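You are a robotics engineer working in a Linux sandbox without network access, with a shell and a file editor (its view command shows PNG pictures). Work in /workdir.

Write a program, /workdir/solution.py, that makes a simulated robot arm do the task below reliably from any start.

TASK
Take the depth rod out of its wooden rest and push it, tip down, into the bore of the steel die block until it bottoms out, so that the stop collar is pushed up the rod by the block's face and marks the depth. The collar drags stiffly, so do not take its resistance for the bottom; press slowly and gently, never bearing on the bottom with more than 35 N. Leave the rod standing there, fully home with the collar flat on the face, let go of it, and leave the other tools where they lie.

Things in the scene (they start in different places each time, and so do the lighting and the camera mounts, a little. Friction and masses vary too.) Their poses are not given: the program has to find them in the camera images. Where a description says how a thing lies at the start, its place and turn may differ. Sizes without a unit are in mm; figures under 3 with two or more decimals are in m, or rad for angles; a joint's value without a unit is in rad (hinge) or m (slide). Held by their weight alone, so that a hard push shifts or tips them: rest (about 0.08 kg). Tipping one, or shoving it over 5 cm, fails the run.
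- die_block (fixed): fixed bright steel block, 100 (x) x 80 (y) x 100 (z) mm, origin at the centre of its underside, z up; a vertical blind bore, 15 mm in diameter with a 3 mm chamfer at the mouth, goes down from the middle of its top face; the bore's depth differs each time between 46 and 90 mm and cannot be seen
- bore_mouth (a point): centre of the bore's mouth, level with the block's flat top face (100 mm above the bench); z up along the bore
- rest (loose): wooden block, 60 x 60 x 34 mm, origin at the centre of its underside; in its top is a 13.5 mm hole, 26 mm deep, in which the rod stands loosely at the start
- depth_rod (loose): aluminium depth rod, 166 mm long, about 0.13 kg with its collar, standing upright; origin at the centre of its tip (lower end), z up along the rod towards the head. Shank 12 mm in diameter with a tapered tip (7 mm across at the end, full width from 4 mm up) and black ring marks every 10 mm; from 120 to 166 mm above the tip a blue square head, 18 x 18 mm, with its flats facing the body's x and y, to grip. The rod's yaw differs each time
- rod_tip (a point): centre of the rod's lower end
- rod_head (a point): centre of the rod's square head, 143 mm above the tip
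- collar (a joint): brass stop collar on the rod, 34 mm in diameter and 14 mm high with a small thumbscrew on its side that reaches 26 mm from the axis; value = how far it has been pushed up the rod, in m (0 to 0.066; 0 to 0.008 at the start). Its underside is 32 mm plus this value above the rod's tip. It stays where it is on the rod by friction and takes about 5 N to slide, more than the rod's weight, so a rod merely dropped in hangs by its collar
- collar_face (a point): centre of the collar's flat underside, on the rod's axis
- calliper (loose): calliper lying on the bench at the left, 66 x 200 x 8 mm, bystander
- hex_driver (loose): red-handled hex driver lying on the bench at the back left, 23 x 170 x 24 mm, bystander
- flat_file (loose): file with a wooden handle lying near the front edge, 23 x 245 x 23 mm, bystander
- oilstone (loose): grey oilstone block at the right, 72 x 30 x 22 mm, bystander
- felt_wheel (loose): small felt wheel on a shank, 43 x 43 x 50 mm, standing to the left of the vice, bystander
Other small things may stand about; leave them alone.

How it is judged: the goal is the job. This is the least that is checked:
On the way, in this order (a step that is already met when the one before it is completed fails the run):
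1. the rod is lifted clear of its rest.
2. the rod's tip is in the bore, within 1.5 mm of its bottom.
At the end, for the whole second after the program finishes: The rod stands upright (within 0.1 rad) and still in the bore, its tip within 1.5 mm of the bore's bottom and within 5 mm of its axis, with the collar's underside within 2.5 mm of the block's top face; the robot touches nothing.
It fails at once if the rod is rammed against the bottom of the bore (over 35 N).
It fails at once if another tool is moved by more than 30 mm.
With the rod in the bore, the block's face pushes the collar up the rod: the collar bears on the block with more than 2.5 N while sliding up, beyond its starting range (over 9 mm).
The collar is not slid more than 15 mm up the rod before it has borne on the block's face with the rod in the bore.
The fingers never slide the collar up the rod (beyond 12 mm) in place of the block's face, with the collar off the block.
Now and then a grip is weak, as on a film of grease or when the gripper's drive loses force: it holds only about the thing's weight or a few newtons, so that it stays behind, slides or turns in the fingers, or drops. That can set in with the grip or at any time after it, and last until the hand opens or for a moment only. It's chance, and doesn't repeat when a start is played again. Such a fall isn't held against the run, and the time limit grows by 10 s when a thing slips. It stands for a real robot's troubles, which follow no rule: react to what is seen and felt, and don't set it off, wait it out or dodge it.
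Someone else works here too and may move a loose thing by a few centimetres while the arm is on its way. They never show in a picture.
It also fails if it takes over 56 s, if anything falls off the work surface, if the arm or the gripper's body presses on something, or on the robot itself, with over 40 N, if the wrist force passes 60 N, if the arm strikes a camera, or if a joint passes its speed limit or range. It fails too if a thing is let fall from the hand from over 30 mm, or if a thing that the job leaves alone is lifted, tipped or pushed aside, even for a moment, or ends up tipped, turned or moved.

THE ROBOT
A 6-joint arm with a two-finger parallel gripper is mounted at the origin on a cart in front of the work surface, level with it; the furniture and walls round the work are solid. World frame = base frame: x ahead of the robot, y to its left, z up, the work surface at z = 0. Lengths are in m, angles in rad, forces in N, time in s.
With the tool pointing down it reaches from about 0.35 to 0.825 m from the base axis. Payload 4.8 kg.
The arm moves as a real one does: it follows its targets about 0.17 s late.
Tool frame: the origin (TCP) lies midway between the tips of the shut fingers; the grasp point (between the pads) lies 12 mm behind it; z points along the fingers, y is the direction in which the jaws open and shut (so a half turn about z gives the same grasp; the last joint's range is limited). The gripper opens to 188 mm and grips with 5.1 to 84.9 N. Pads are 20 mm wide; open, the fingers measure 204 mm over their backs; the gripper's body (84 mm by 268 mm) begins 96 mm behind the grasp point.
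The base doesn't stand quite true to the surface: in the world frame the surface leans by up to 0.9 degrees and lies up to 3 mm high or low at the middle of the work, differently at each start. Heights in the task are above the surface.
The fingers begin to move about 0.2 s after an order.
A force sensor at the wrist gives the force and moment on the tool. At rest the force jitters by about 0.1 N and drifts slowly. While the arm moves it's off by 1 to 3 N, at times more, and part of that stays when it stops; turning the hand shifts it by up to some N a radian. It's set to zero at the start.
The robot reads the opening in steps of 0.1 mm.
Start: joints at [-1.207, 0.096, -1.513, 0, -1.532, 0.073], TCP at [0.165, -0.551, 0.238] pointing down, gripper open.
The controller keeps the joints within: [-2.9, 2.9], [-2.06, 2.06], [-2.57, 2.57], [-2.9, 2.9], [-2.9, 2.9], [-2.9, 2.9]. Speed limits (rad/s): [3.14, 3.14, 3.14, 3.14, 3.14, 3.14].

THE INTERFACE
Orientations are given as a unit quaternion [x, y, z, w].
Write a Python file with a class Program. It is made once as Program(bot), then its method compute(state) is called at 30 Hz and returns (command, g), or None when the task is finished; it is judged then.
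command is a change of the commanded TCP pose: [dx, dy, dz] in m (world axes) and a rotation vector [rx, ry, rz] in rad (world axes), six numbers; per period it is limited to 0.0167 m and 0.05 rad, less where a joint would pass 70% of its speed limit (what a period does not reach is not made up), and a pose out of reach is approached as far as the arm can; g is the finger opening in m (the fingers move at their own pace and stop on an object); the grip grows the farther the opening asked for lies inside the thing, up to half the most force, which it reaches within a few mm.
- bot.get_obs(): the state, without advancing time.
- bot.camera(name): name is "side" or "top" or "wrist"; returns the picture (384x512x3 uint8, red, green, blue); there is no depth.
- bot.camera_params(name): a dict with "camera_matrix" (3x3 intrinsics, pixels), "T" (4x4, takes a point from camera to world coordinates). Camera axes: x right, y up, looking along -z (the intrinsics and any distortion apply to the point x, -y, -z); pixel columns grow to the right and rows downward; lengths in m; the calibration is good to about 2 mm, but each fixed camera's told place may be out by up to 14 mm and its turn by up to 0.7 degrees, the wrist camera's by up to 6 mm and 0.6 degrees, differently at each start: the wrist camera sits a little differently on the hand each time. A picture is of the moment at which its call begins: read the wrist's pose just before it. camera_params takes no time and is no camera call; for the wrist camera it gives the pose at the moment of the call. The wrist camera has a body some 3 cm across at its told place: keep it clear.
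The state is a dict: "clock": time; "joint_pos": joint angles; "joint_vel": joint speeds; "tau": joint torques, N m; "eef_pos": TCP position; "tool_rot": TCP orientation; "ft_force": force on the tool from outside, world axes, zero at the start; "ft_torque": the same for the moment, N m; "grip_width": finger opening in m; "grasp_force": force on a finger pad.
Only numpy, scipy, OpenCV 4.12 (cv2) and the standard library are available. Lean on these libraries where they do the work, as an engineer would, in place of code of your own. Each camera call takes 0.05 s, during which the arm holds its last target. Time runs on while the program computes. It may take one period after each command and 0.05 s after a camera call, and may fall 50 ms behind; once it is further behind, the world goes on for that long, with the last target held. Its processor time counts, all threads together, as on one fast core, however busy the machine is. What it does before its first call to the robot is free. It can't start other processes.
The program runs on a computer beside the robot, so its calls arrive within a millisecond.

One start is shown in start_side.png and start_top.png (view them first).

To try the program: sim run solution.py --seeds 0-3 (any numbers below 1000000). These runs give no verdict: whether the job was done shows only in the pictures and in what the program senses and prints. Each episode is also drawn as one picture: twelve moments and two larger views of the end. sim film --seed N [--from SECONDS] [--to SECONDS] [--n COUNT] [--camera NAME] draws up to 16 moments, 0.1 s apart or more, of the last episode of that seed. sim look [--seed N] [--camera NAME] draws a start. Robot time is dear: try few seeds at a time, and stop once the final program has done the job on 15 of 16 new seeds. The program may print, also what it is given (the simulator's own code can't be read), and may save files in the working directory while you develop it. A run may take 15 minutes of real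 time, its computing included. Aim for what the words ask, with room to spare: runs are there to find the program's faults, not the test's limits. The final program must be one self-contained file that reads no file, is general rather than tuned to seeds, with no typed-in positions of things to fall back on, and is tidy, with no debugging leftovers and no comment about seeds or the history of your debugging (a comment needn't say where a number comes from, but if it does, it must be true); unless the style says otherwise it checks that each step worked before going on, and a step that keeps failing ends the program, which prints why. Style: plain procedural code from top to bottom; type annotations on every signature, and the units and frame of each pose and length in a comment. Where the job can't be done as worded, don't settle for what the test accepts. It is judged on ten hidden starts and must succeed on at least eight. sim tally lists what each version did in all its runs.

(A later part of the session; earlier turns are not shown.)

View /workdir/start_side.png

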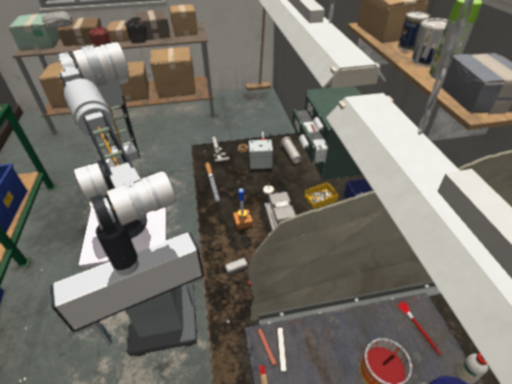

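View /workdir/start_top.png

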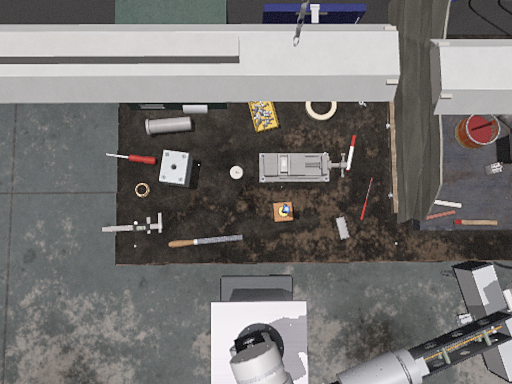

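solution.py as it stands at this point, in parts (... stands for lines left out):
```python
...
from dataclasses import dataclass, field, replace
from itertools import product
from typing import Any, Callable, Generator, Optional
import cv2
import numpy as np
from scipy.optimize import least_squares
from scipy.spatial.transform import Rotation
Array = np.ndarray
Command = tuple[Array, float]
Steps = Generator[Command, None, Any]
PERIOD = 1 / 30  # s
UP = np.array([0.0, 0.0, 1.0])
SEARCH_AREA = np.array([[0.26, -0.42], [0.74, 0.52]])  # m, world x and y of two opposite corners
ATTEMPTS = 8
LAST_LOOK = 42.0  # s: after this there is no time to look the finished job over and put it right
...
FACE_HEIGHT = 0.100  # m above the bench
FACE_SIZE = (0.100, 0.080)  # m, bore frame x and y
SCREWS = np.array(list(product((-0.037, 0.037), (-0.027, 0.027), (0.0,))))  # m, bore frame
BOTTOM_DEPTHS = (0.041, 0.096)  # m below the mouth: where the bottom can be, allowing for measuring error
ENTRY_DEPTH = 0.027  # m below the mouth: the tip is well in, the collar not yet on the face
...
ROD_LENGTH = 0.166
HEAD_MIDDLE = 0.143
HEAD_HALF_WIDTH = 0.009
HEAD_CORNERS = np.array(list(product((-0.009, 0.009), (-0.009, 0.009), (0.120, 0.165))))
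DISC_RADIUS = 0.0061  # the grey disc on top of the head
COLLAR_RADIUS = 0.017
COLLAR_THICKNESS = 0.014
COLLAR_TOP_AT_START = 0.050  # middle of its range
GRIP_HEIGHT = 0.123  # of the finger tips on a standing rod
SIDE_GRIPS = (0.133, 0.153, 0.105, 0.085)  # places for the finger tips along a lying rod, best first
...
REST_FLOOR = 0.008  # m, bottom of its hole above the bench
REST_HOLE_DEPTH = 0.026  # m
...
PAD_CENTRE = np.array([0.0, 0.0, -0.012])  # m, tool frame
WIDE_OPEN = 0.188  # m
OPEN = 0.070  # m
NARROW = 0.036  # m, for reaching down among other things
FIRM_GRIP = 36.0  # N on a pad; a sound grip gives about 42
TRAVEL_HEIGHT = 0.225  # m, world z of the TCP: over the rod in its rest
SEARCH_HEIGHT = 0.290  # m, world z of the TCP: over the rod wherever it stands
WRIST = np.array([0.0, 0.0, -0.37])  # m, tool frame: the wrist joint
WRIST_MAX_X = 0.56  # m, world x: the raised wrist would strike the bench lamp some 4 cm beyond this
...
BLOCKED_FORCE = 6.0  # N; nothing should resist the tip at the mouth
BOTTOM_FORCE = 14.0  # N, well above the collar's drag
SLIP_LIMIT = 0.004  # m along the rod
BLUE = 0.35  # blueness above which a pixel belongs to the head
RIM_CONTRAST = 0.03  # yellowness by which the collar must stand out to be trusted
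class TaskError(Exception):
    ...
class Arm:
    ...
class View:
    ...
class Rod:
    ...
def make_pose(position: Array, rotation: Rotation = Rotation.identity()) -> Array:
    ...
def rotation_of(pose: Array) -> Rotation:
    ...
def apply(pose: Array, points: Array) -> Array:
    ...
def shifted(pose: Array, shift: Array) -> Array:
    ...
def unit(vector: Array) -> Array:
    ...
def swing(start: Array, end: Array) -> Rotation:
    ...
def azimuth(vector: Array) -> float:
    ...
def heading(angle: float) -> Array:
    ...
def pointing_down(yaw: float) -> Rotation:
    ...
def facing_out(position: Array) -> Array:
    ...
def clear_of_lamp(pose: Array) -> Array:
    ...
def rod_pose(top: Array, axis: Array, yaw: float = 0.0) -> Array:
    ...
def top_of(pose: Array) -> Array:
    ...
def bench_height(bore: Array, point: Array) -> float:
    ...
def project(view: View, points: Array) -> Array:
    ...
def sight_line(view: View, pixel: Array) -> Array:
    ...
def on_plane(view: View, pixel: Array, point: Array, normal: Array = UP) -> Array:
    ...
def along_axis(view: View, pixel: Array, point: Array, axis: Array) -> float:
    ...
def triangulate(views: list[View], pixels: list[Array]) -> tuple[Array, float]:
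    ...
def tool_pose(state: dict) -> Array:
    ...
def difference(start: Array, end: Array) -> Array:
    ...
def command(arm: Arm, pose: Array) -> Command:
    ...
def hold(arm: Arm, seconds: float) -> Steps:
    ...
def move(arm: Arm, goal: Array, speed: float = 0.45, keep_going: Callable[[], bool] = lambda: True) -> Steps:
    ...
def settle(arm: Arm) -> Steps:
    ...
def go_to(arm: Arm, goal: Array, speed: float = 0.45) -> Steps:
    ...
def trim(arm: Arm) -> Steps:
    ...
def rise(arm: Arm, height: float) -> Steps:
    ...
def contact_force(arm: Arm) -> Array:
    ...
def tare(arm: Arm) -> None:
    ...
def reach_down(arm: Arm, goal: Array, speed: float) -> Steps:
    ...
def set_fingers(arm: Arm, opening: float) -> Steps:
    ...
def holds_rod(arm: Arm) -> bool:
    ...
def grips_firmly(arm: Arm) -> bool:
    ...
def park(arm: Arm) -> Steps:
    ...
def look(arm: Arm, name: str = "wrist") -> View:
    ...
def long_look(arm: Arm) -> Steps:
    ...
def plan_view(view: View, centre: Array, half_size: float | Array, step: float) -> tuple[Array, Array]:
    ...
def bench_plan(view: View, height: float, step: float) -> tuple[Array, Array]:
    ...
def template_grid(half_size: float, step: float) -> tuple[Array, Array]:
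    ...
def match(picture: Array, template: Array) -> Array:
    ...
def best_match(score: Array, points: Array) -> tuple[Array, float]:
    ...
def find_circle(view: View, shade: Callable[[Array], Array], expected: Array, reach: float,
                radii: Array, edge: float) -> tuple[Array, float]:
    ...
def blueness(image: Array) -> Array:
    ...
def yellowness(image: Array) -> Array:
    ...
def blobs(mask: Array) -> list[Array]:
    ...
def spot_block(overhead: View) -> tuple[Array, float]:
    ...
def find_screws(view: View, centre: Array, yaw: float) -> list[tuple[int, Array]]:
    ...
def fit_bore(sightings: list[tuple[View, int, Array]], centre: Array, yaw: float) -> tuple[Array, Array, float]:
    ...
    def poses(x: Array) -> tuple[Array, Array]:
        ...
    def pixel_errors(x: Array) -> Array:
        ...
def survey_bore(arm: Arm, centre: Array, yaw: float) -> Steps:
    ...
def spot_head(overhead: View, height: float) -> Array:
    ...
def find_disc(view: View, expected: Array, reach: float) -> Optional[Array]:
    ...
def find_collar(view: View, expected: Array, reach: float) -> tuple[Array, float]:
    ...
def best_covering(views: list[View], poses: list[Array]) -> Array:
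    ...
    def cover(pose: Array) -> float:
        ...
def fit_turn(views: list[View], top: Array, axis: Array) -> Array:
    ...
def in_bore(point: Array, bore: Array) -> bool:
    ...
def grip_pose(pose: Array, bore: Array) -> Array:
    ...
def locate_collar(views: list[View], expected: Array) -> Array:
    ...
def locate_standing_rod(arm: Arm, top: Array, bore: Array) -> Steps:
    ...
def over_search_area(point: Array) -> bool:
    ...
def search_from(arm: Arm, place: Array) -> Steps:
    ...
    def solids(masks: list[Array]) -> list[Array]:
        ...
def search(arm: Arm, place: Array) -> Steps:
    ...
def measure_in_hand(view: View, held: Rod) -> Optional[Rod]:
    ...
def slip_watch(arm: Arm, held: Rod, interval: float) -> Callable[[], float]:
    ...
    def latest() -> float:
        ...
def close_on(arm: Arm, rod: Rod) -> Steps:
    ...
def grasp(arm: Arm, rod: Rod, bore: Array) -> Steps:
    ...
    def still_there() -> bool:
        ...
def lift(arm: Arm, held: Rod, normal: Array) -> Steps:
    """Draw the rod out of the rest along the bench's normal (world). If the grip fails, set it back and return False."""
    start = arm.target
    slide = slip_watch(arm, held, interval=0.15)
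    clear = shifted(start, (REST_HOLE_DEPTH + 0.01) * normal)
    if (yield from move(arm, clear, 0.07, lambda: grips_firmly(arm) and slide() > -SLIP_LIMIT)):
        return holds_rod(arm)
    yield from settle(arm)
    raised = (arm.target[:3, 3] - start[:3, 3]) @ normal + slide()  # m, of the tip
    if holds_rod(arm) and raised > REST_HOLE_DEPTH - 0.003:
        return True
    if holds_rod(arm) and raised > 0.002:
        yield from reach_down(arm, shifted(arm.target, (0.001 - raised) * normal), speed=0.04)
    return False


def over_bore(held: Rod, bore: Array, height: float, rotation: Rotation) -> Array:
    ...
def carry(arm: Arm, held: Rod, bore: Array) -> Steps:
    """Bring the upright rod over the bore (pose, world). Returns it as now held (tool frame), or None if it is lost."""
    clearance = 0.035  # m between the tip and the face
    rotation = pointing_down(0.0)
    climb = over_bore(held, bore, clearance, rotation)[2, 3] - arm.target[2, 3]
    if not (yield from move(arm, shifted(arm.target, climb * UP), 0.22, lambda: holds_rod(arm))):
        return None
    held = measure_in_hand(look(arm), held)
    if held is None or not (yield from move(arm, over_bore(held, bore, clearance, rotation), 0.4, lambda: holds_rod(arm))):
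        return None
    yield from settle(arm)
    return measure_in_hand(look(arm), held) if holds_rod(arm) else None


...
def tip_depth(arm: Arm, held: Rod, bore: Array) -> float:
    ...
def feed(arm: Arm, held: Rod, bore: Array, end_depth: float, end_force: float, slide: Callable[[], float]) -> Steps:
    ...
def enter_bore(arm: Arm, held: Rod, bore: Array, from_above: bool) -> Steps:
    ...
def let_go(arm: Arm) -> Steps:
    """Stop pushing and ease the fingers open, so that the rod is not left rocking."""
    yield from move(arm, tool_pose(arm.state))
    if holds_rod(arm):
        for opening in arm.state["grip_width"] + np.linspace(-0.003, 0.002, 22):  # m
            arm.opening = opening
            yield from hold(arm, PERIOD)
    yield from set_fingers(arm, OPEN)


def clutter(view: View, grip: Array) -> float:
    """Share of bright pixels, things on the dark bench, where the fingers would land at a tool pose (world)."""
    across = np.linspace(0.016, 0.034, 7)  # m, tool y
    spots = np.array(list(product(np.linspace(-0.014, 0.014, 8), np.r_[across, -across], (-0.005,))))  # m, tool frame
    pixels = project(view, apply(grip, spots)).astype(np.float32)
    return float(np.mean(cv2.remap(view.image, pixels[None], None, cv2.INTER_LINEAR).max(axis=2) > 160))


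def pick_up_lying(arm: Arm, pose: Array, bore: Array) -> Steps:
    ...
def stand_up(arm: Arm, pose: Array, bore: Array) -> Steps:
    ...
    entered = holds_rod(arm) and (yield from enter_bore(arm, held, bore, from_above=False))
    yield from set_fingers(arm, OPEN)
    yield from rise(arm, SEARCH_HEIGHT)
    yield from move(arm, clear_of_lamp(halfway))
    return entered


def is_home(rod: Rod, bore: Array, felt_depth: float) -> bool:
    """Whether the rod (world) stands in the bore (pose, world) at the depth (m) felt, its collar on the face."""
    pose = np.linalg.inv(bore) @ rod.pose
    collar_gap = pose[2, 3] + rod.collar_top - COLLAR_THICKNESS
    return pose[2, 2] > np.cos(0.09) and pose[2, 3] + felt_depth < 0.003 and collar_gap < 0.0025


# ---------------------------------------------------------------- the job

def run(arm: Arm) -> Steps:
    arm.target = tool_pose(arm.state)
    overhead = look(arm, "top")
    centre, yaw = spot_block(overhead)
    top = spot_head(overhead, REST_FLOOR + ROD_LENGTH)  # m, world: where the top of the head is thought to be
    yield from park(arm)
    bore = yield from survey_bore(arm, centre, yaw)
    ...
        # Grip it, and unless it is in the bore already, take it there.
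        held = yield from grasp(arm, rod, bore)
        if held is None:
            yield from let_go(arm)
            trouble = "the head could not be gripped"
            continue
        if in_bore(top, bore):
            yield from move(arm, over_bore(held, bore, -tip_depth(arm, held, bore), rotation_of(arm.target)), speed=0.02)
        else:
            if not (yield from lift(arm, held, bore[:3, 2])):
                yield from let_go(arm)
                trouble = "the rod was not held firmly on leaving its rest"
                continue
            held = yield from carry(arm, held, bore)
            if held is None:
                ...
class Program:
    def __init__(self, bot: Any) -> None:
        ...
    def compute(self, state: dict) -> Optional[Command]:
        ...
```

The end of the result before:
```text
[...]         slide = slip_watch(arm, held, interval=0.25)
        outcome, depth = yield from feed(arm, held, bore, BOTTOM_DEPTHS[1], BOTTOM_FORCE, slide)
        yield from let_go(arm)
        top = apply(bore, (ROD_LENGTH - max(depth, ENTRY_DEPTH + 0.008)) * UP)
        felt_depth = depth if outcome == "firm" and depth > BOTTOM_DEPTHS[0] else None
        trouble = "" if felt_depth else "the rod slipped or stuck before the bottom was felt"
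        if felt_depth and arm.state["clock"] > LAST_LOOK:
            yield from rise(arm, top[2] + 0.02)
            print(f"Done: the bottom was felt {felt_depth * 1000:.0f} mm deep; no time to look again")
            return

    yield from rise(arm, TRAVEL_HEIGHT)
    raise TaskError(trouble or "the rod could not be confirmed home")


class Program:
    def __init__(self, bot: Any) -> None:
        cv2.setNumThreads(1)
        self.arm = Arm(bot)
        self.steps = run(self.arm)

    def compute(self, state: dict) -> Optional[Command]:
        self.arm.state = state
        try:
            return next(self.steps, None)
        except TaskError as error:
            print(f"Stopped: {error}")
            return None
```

```bash
cd /workdir; python - <<'E'
s=open('solution.py').read()
def rep(a,b,n=1):
    global s
    assert s.count(a)==n,(a,s.count(a)); s=s.replace(a,b)
rep("""    held = measure_in_hand(look(arm), held)
    if held is None or not (yield from move(arm, over_bore(held, bore, clearance, rotation), 0.4, lambda: holds_rod(arm))):
        return None
    yield from settle(arm)
    return measure_in_hand(look(arm), held) if holds_rod(arm) else None
""","""    held = measure_in_hand(look(arm), held) or held
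    if not (yield from move(arm, over_bore(held, bore, clearance, rotation), 0.4, lambda: holds_rod(arm))):
        return None
    yield from settle(arm)
    return (measure_in_hand(look(arm), held) or held) if holds_rod(arm) else None
""")
rep("so that the rod is not left rocking","so that the arm does not jerk as its load comes off")
rep("""Draw the rod out of the rest along the bench's normal (world). If the grip fails, set it back and return False.""","""Draw the rod out of the rest along a world direction. If the grip fails, set it back and return False.""")
rep("""            yield from move(arm, over_bore(held, bore, -tip_depth(arm, held, bore), rotation_of(arm.target)), speed=0.02)
""","""            in_line = over_bore(held, bore, -tip_depth(arm, held, bore), rotation_of(arm.target))
            yield from move(arm, in_line, speed=0.02)
""")
rep('''def clutter(view''','''# ---------------------------------------------------------------- standing a fallen rod up

def clutter(view''')
a=s.index("def is_home(");b=s.index("# ---------------------------------------------------------------- the job")
blk=s[a:b];s=s[:a]+s[b:]
rep("def run(arm: Arm)",blk+"def run(arm: Arm)")
open('solution.py','w').write(s)
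import ast,collections,re
t=ast.parse(s);n=[f.name for f in ast.walk(t) if isinstance(f,ast.FunctionDef)]
print(len(s.splitlines()),[k for k,v in collections.Counter(n).items() if v>1],[k for k in n+re.findall(r'^([A-Z_]+) =',s,re.M) if len(re.findall(r'\b'+k+r'\b',s))<2])
print([f.name for f in ast.walk(t) if isinstance(f,ast.FunctionDef) and (f.returns is None or any(a.annotation is None and a.arg!='self' for a in f.args.args))])
E
awk 'length>120{print FNR": "length}' solution.py; sed -n 1,70p solution.py; sim run solution.py --seeds 5000-5007
```

```text
994 [] ['__init__', 'compute']
[]
"""Take the depth rod from its rest and push it home in the die block's bore.

Lengths are in m, angles in rad, forces in N and times in s. A "pose" is a 4x4
matrix that takes points from a body's frame to the frame named beside it.
Rod frame: origin at the tip, z towards the head, x and y normal to its flats.
Bore frame: origin at the centre of the mouth, z up along the bore.
Functions that move the arm are generators; they yield one command per period.
"""
from dataclasses import dataclass, field, replace
from itertools import product
from typing import Any, Callable, Generator, Optional

import cv2
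import numpy as np
from scipy.optimize import least_squares
from scipy.spatial.transform import Rotation

Array = np.ndarray
Command = tuple[Array, float]
Steps = Generator[Command, None, Any]

PERIOD = 1 / 30  # s
UP = np.array([0.0, 0.0, 1.0])
SEARCH_AREA = np.array([[0.26, -0.42], [0.74, 0.52]])  # m, world x and y of two opposite corners
ATTEMPTS = 8
LAST_LOOK = 42.0  # s: after this there is no time to look the finished job over and put it right

# Die block
FACE_HEIGHT = 0.100  # m above the bench
FACE_SIZE = (0.100, 0.080)  # m, bore frame x and y
SCREWS = np.array(list(product((-0.037, 0.037), (-0.027, 0.027), (0.0,))))  # m, bore frame
BOTTOM_DEPTHS = (0.041, 0.096)  # m below the mouth: where the bottom can be, allowing for measuring error
ENTRY_DEPTH = 0.027  # m below the mouth: the tip is well in, the collar not yet on the face

# Rod, in m in the rod frame
ROD_LENGTH = 0.166
HEAD_MIDDLE = 0.143
HEAD_HALF_WIDTH = 0.009
HEAD_CORNERS = np.array(list(product((-0.009, 0.009), (-0.009, 0.009), (0.120, 0.165))))
DISC_RADIUS = 0.0061  # the grey disc on top of the head
COLLAR_RADIUS = 0.017
COLLAR_THICKNESS = 0.014
COLLAR_TOP_AT_START = 0.050  # middle of its range
GRIP_HEIGHT = 0.123  # of the finger tips on a standing rod
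SIDE_GRIPS = (0.133, 0.153, 0.105, 0.085)  # places for the finger tips along a lying rod, best first

# Rest
REST_FLOOR = 0.008  # m, bottom of its hole above the bench
REST_HOLE_DEPTH = 0.026  # m

# Hand
PAD_CENTRE = np.array([0.0, 0.0, -0.012])  # m, tool frame
WIDE_OPEN = 0.188  # m
OPEN = 0.070  # m
NARROW = 0.036  # m, for reaching down among other things
FIRM_GRIP = 36.0  # N on a pad; a sound grip gives about 42
TRAVEL_HEIGHT = 0.225  # m, world z of the TCP: over the rod in its rest
SEARCH_HEIGHT = 0.290  # m, world z of the TCP: over the rod wherever it stands
WRIST = np.array([0.0, 0.0, -0.37])  # m, tool frame: the wrist joint
WRIST_MAX_X = 0.56  # m, world x: the raised wrist would strike the bench lamp some 4 cm beyond this

# Feeding the rod
BLOCKED_FORCE = 6.0  # N; nothing should resist the tip at the mouth
BOTTOM_FORCE = 14.0  # N, well above the collar's drag
SLIP_LIMIT = 0.004  # m along the rod

BLUE = 0.35  # blueness above which a pixel belongs to the head
RIM_CONTRAST = 0.03  # yellowness by which the collar must stand out to be trusted


seed 5000: ran (37.93 s, 0.39 s of it while the program computed)
  peaks (forces smoothed over 0.04 s; joint_speed as a share of its limit): {'wrist_N': 16.16, 'joint_speed': 0.4}
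  printed:
    Trying again: the rod was not held firmly on leaving its rest
    Done: the rod is home, 59 mm deep
seed 5001: ran (30.67 s, 0.23 s of it while the program computed)
  peaks (forces smoothed over 0.04 s; joint_speed as a share of its limit): {'wrist_N': 14.77, 'joint_speed': 0.41}
  printed:
    Done: the rod is home, 55 mm deep
seed 5002: ran (33.03 s, 0.25 s of it while the program computed)
  peaks (forces smoothed over 0.04 s; joint_speed as a share of its limit): {'wrist_N': 14.98, 'joint_speed': 0.64}
  printed:
    Done: the rod is home, 73 mm deep
seed 5003: ran (29.7 s, 0.25 s of it while the program computed)
  peaks (forces smoothed over 0.04 s; joint_speed as a share of its limit): {'wrist_N': 16.21, 'joint_speed': 0.4}
  printed:
    Done: the rod is home, 57 mm deep
seed 5004: ran (32.09 s, 0.16 s of it while the program computed)
  peaks (forces smoothed over 0.04 s; joint_speed as a share of its limit): {'wrist_N': 14.59, 'joint_speed': 0.4}
  printed:
    Done: the rod is home, 73 mm deep
seed 5005: ran (32.25 s, 0.27 s of it while the program computed)
  peaks (forces smoothed over 0.04 s; joint_speed as a share of its limit): {'wrist_N': 15.14, 'joint_speed': 0.53}
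  printed:
    Done: the rod is home, 65 mm deep
seed 5006: ran (32.85 s, 0.28 s of it while the program computed)
  peaks (forces smoothed over 0.04 s; joint_speed as a share of its limit): {'wrist_N': 15.09, 'joint_speed': 0.4}
  printed:
    Done: the rod is home, 71 mm deep
seed 5007: ran (31.11 s, 0.23 s of it while the program computed)
  peaks (forces smoothed over 0.04 s; joint_speed as a share of its limit): {'wrist_N': 16.08, 'joint_speed': 0.4}
  printed:
    Done: the rod is home, 52 mm deep
seed 5000 drawn, picture: /workdir/pics/film_39_5000.png
seed 5001 drawn, picture: /workdir/pics/film_39_5001.png
seed 5002 drawn, picture: /workdir/pics/film_39_5002.png
seed 5003 drawn, picture: /workdir/pics/film_39_5003.png
seed 5004 drawn, picture: /workdir/pics/film_39_5004.png
seed 5005 drawn, picture: /workdir/pics/film_39_5005.png
seed 5006 drawn, picture: /workdir/pics/film_39_5006.png
seed 5007 drawn, picture: /workdir/pics/film_39_5007.png
8 run
```

```bash
cd /workdir; sim run solution.py --seeds 5008-5015; python -c "
import cv2,numpy as np,glob
ims=[]
for s in range(5000,5016):
    i=cv2.imread(glob.glob(f'pics/film_*_{s}.png')[0]);w=i[675:1060,100:500];t=i[770:1010,700:1100];c=np.vstack([cv2.resize(w,(380,366)),cv2.resize(t,(380,228))]);cv2.putText(c,str(s),(5,20),0,.6,(0,255,255),2);ims.append(c)
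for k in (0,1): cv2.imwrite(f'm{k}.png',np.vstack([np.hstack(ims[8*k+i:8*k+i+4]) for i in (0,4)]))"; sim tally | tail -30
```

View /workdir/m0.png

View /workdir/m1.png

```text
seed 5008: ran (29.62 s, 0.2 s of it while the program computed)
  peaks (forces smoothed over 0.04 s; joint_speed as a share of its limit): {'wrist_N': 14.51, 'joint_speed': 0.4}
  printed:
    Done: the rod is home, 51 mm deep
seed 5009: ran (35.61 s, 0.26 s of it while the program computed)
  peaks (forces smoothed over 0.04 s; joint_speed as a share of its limit): {'wrist_N': 15.82, 'joint_speed': 0.4}
  printed:
    Done: the rod is home, 90 mm deep
seed 5010: ran (29.93 s, 0.28 s of it while the program computed)
  peaks (forces smoothed over 0.04 s; joint_speed as a share of its limit): {'wrist_N': 16.08, 'joint_speed': 0.48}
  printed:
    Done: the rod is home, 57 mm deep
seed 5011: ran (33.42 s, 0.15 s of it while the program computed)
  peaks (forces smoothed over 0.04 s; joint_speed as a share of its limit): {'wrist_N': 17.5, 'joint_speed': 0.53}
  printed:
    Done: the rod is home, 80 mm deep
seed 5012: ran (33.48 s, 0.2 s of it while the program computed)
  peaks (forces smoothed over 0.04 s; joint_speed as a share of its limit): {'wrist_N': 15.36, 'joint_speed': 0.4}
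  printed:
    Done: the rod is home, 66 mm deep
seed 5013: ran (32.52 s, 0.27 s of it while the program computed)
  peaks (forces smoothed over 0.04 s; joint_speed as a share of its limit): {'wrist_N': 13.62, 'joint_speed': 0.56}
  printed:
    Done: the rod is home, 61 mm deep
seed 5014: ran (41.3 s, 0.25 s of it while the program computed)
  peaks (forces smoothed over 0.04 s; joint_speed as a share of its limit): {'wrist_N': 14.54, 'joint_speed': 0.4}
  printed:
    Trying again: the rod was not held firmly on leaving its rest
    Done: the rod is home, 65 mm deep
seed 5015: ran (29.08 s, 0.18 s of it while the program computed)
  peaks (forces smoothed over 0.04 s; joint_speed as a share of its limit): {'wrist_N': 17.46, 'joint_speed': 0.55}
  printed:
    Done: the rod is home, 48 mm deep
seed 5008 drawn, picture: /workdir/pics/film_47_5008.png
seed 5009 drawn, picture: /workdir/pics/film_47_5009.png
seed 5010 drawn, picture: /workdir/pics/film_47_5010.png
seed 5011 drawn, picture: /workdir/pics/film_47_5011.png
seed 5012 drawn, picture: /workdir/pics/film_47_5012.png
seed 5013 drawn, picture: /workdir/pics/film_47_5013.png
seed 5014 drawn, picture: /workdir/pics/film_47_5014.png
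seed 5015 drawn, picture: /workdir/pics/film_47_5015.png
8 run
versions 1-3: 5 runs
version 4, dbg.py: 4 runs, on seeds 18-21; peak wrist force 15 N, highest fall 0 mm, largest shift of a thing to be left alone 3 mm
version 5, dbg.py: 2 runs, on seeds 18,21; peak wrist force 18 N, highest fall 0 mm, largest shift of a thing to be left alone 9 mm
version 6, dbg.py: 2 runs, on seeds 18,21; peak wrist force 14 N, highest fall 0 mm, largest shift of a thing to be left alone 2 mm
version 7, dbg.py: 1 runs, on seeds 17; peak wrist force 38 N, highest fall 75 mm, largest shift of a thing to be left alone 3 mm
version 8, dbg.py: 1 runs, on seeds 17; peak wrist force 16 N, highest fall 66 mm, largest shift of a thing to be left alone 2 mm
version 9, dbg.py: 3 runs, on seeds 22,25,29; peak wrist force 17 N, highest fall 81 mm, largest shift of a thing to be left alone 2 mm
version 10, dbg.py: 2 runs, on seeds 26,33; peak wrist force 17 N, highest fall 71 mm, largest shift of a thing to be left alone 2 mm
version 11, dbg.py: 8 runs, on seeds 100-107; peak wrist force 17 N, highest fall 0 mm, largest shift of a thing to be left alone 2 mm
version 12, dbg.py: 1 runs, on seeds 108; peak wrist force 12 N, highest fall 0 mm, largest shift of a thing to be left alone 2 mm
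version 13, dbg.py: 1 runs, on seeds 21; peak wrist force 15 N, highest fall 0 mm, largest shift of a thing to be left alone 2 mm
version 14, dbg.py: 1 runs, on seeds 108; peak wrist force 14 N, highest fall 0 mm, largest shift of a thing to be left alone 2 mm
version 15, solution.py as it stands: 16 runs, on seeds 5000-5015; peak wrist force 18 N, highest fall 0 mm, largest shift of a thing to be left alone 3 mm
```

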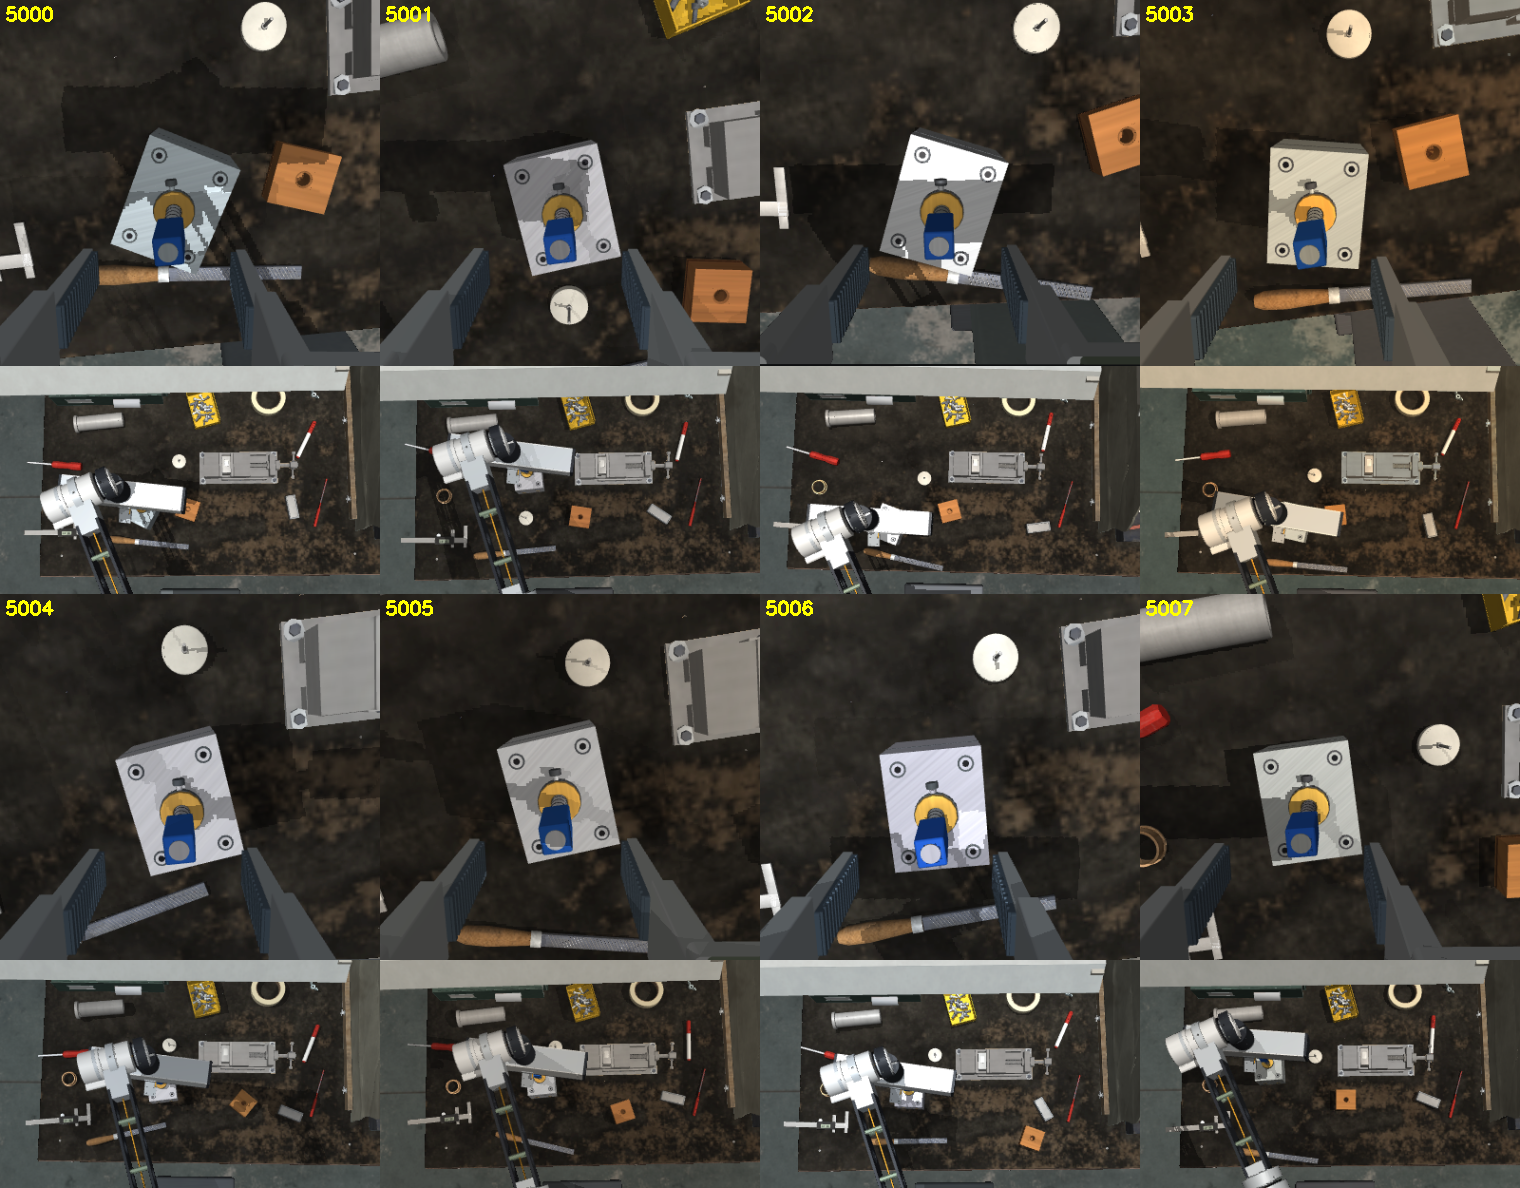

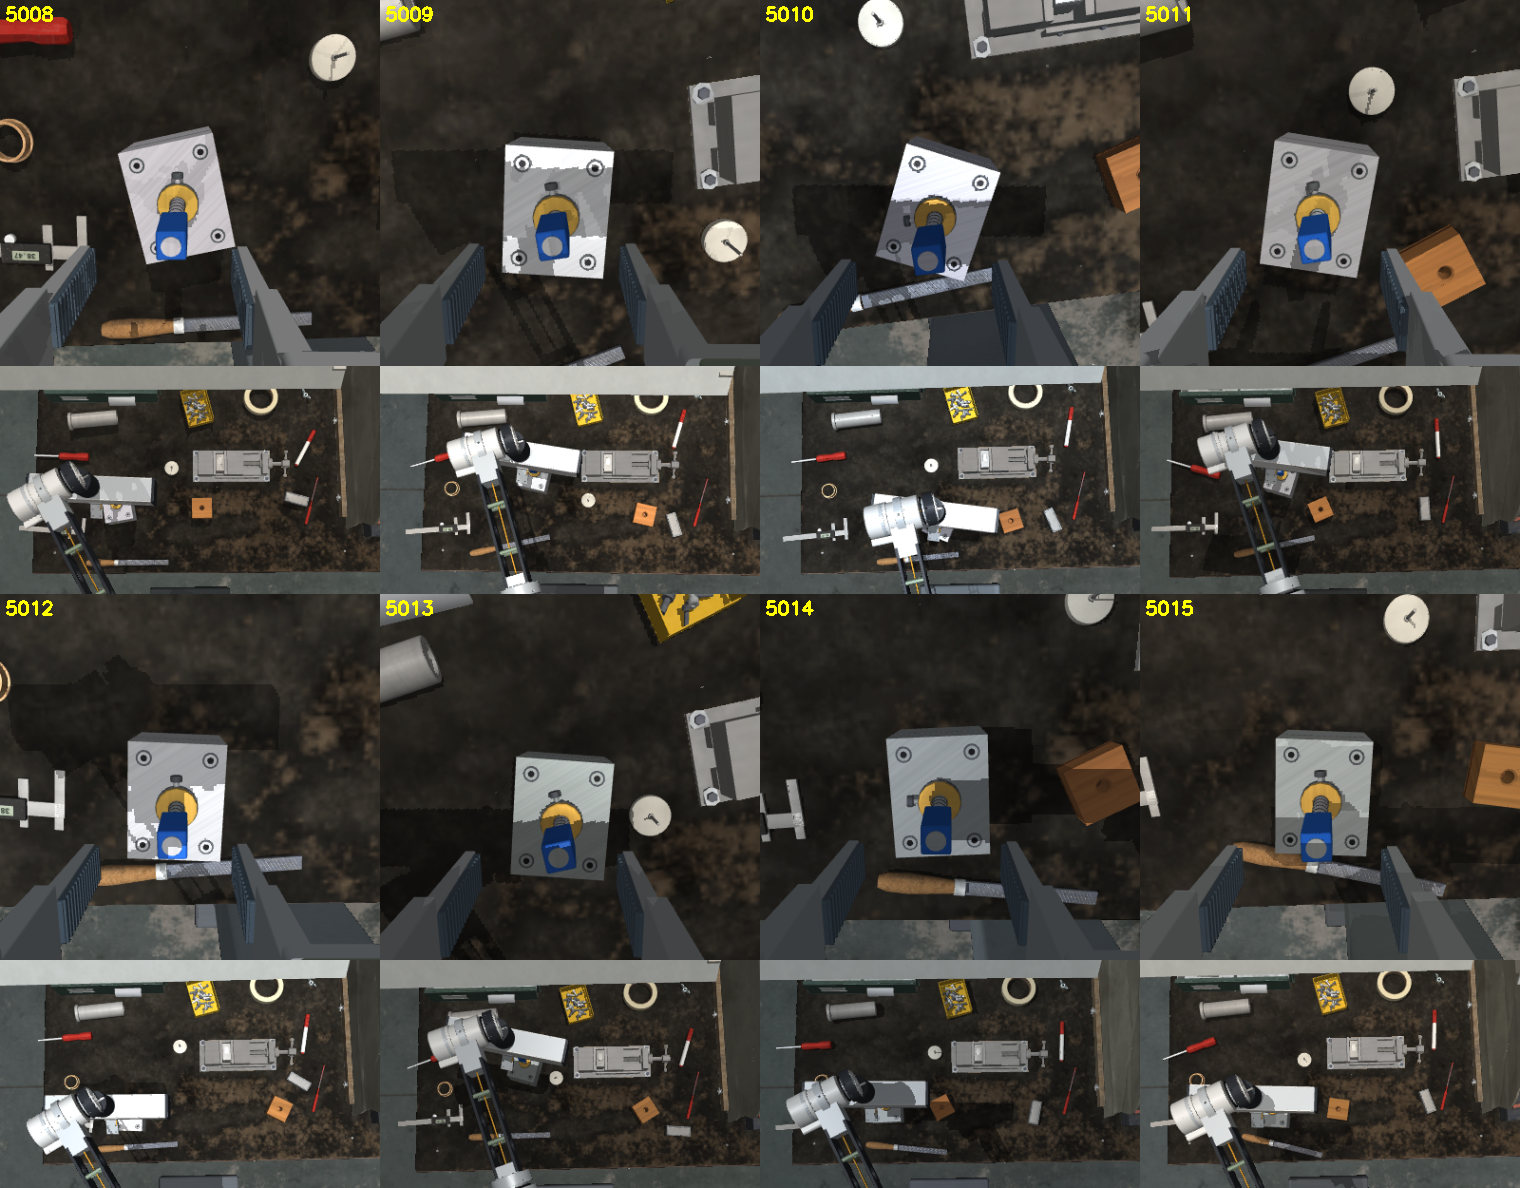

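```bash
cd /workdir; rm -rf d __pycache__ ba.py dbg.py drop.py hooks.py inj.py inj2.py kin.py probe.py show.py tri.py wob.py z.py looks.txt out.txt m*.png; ls; sim tally | tail -1
```

```text
pics
solution.py
start_side.png
start_top.png
version 15, solution.py as it stands: 16 runs, on seeds 5000-5015; peak wrist force 18 N, highest fall 0 mm, largest shift of a thing to be left alone 3 mm
```

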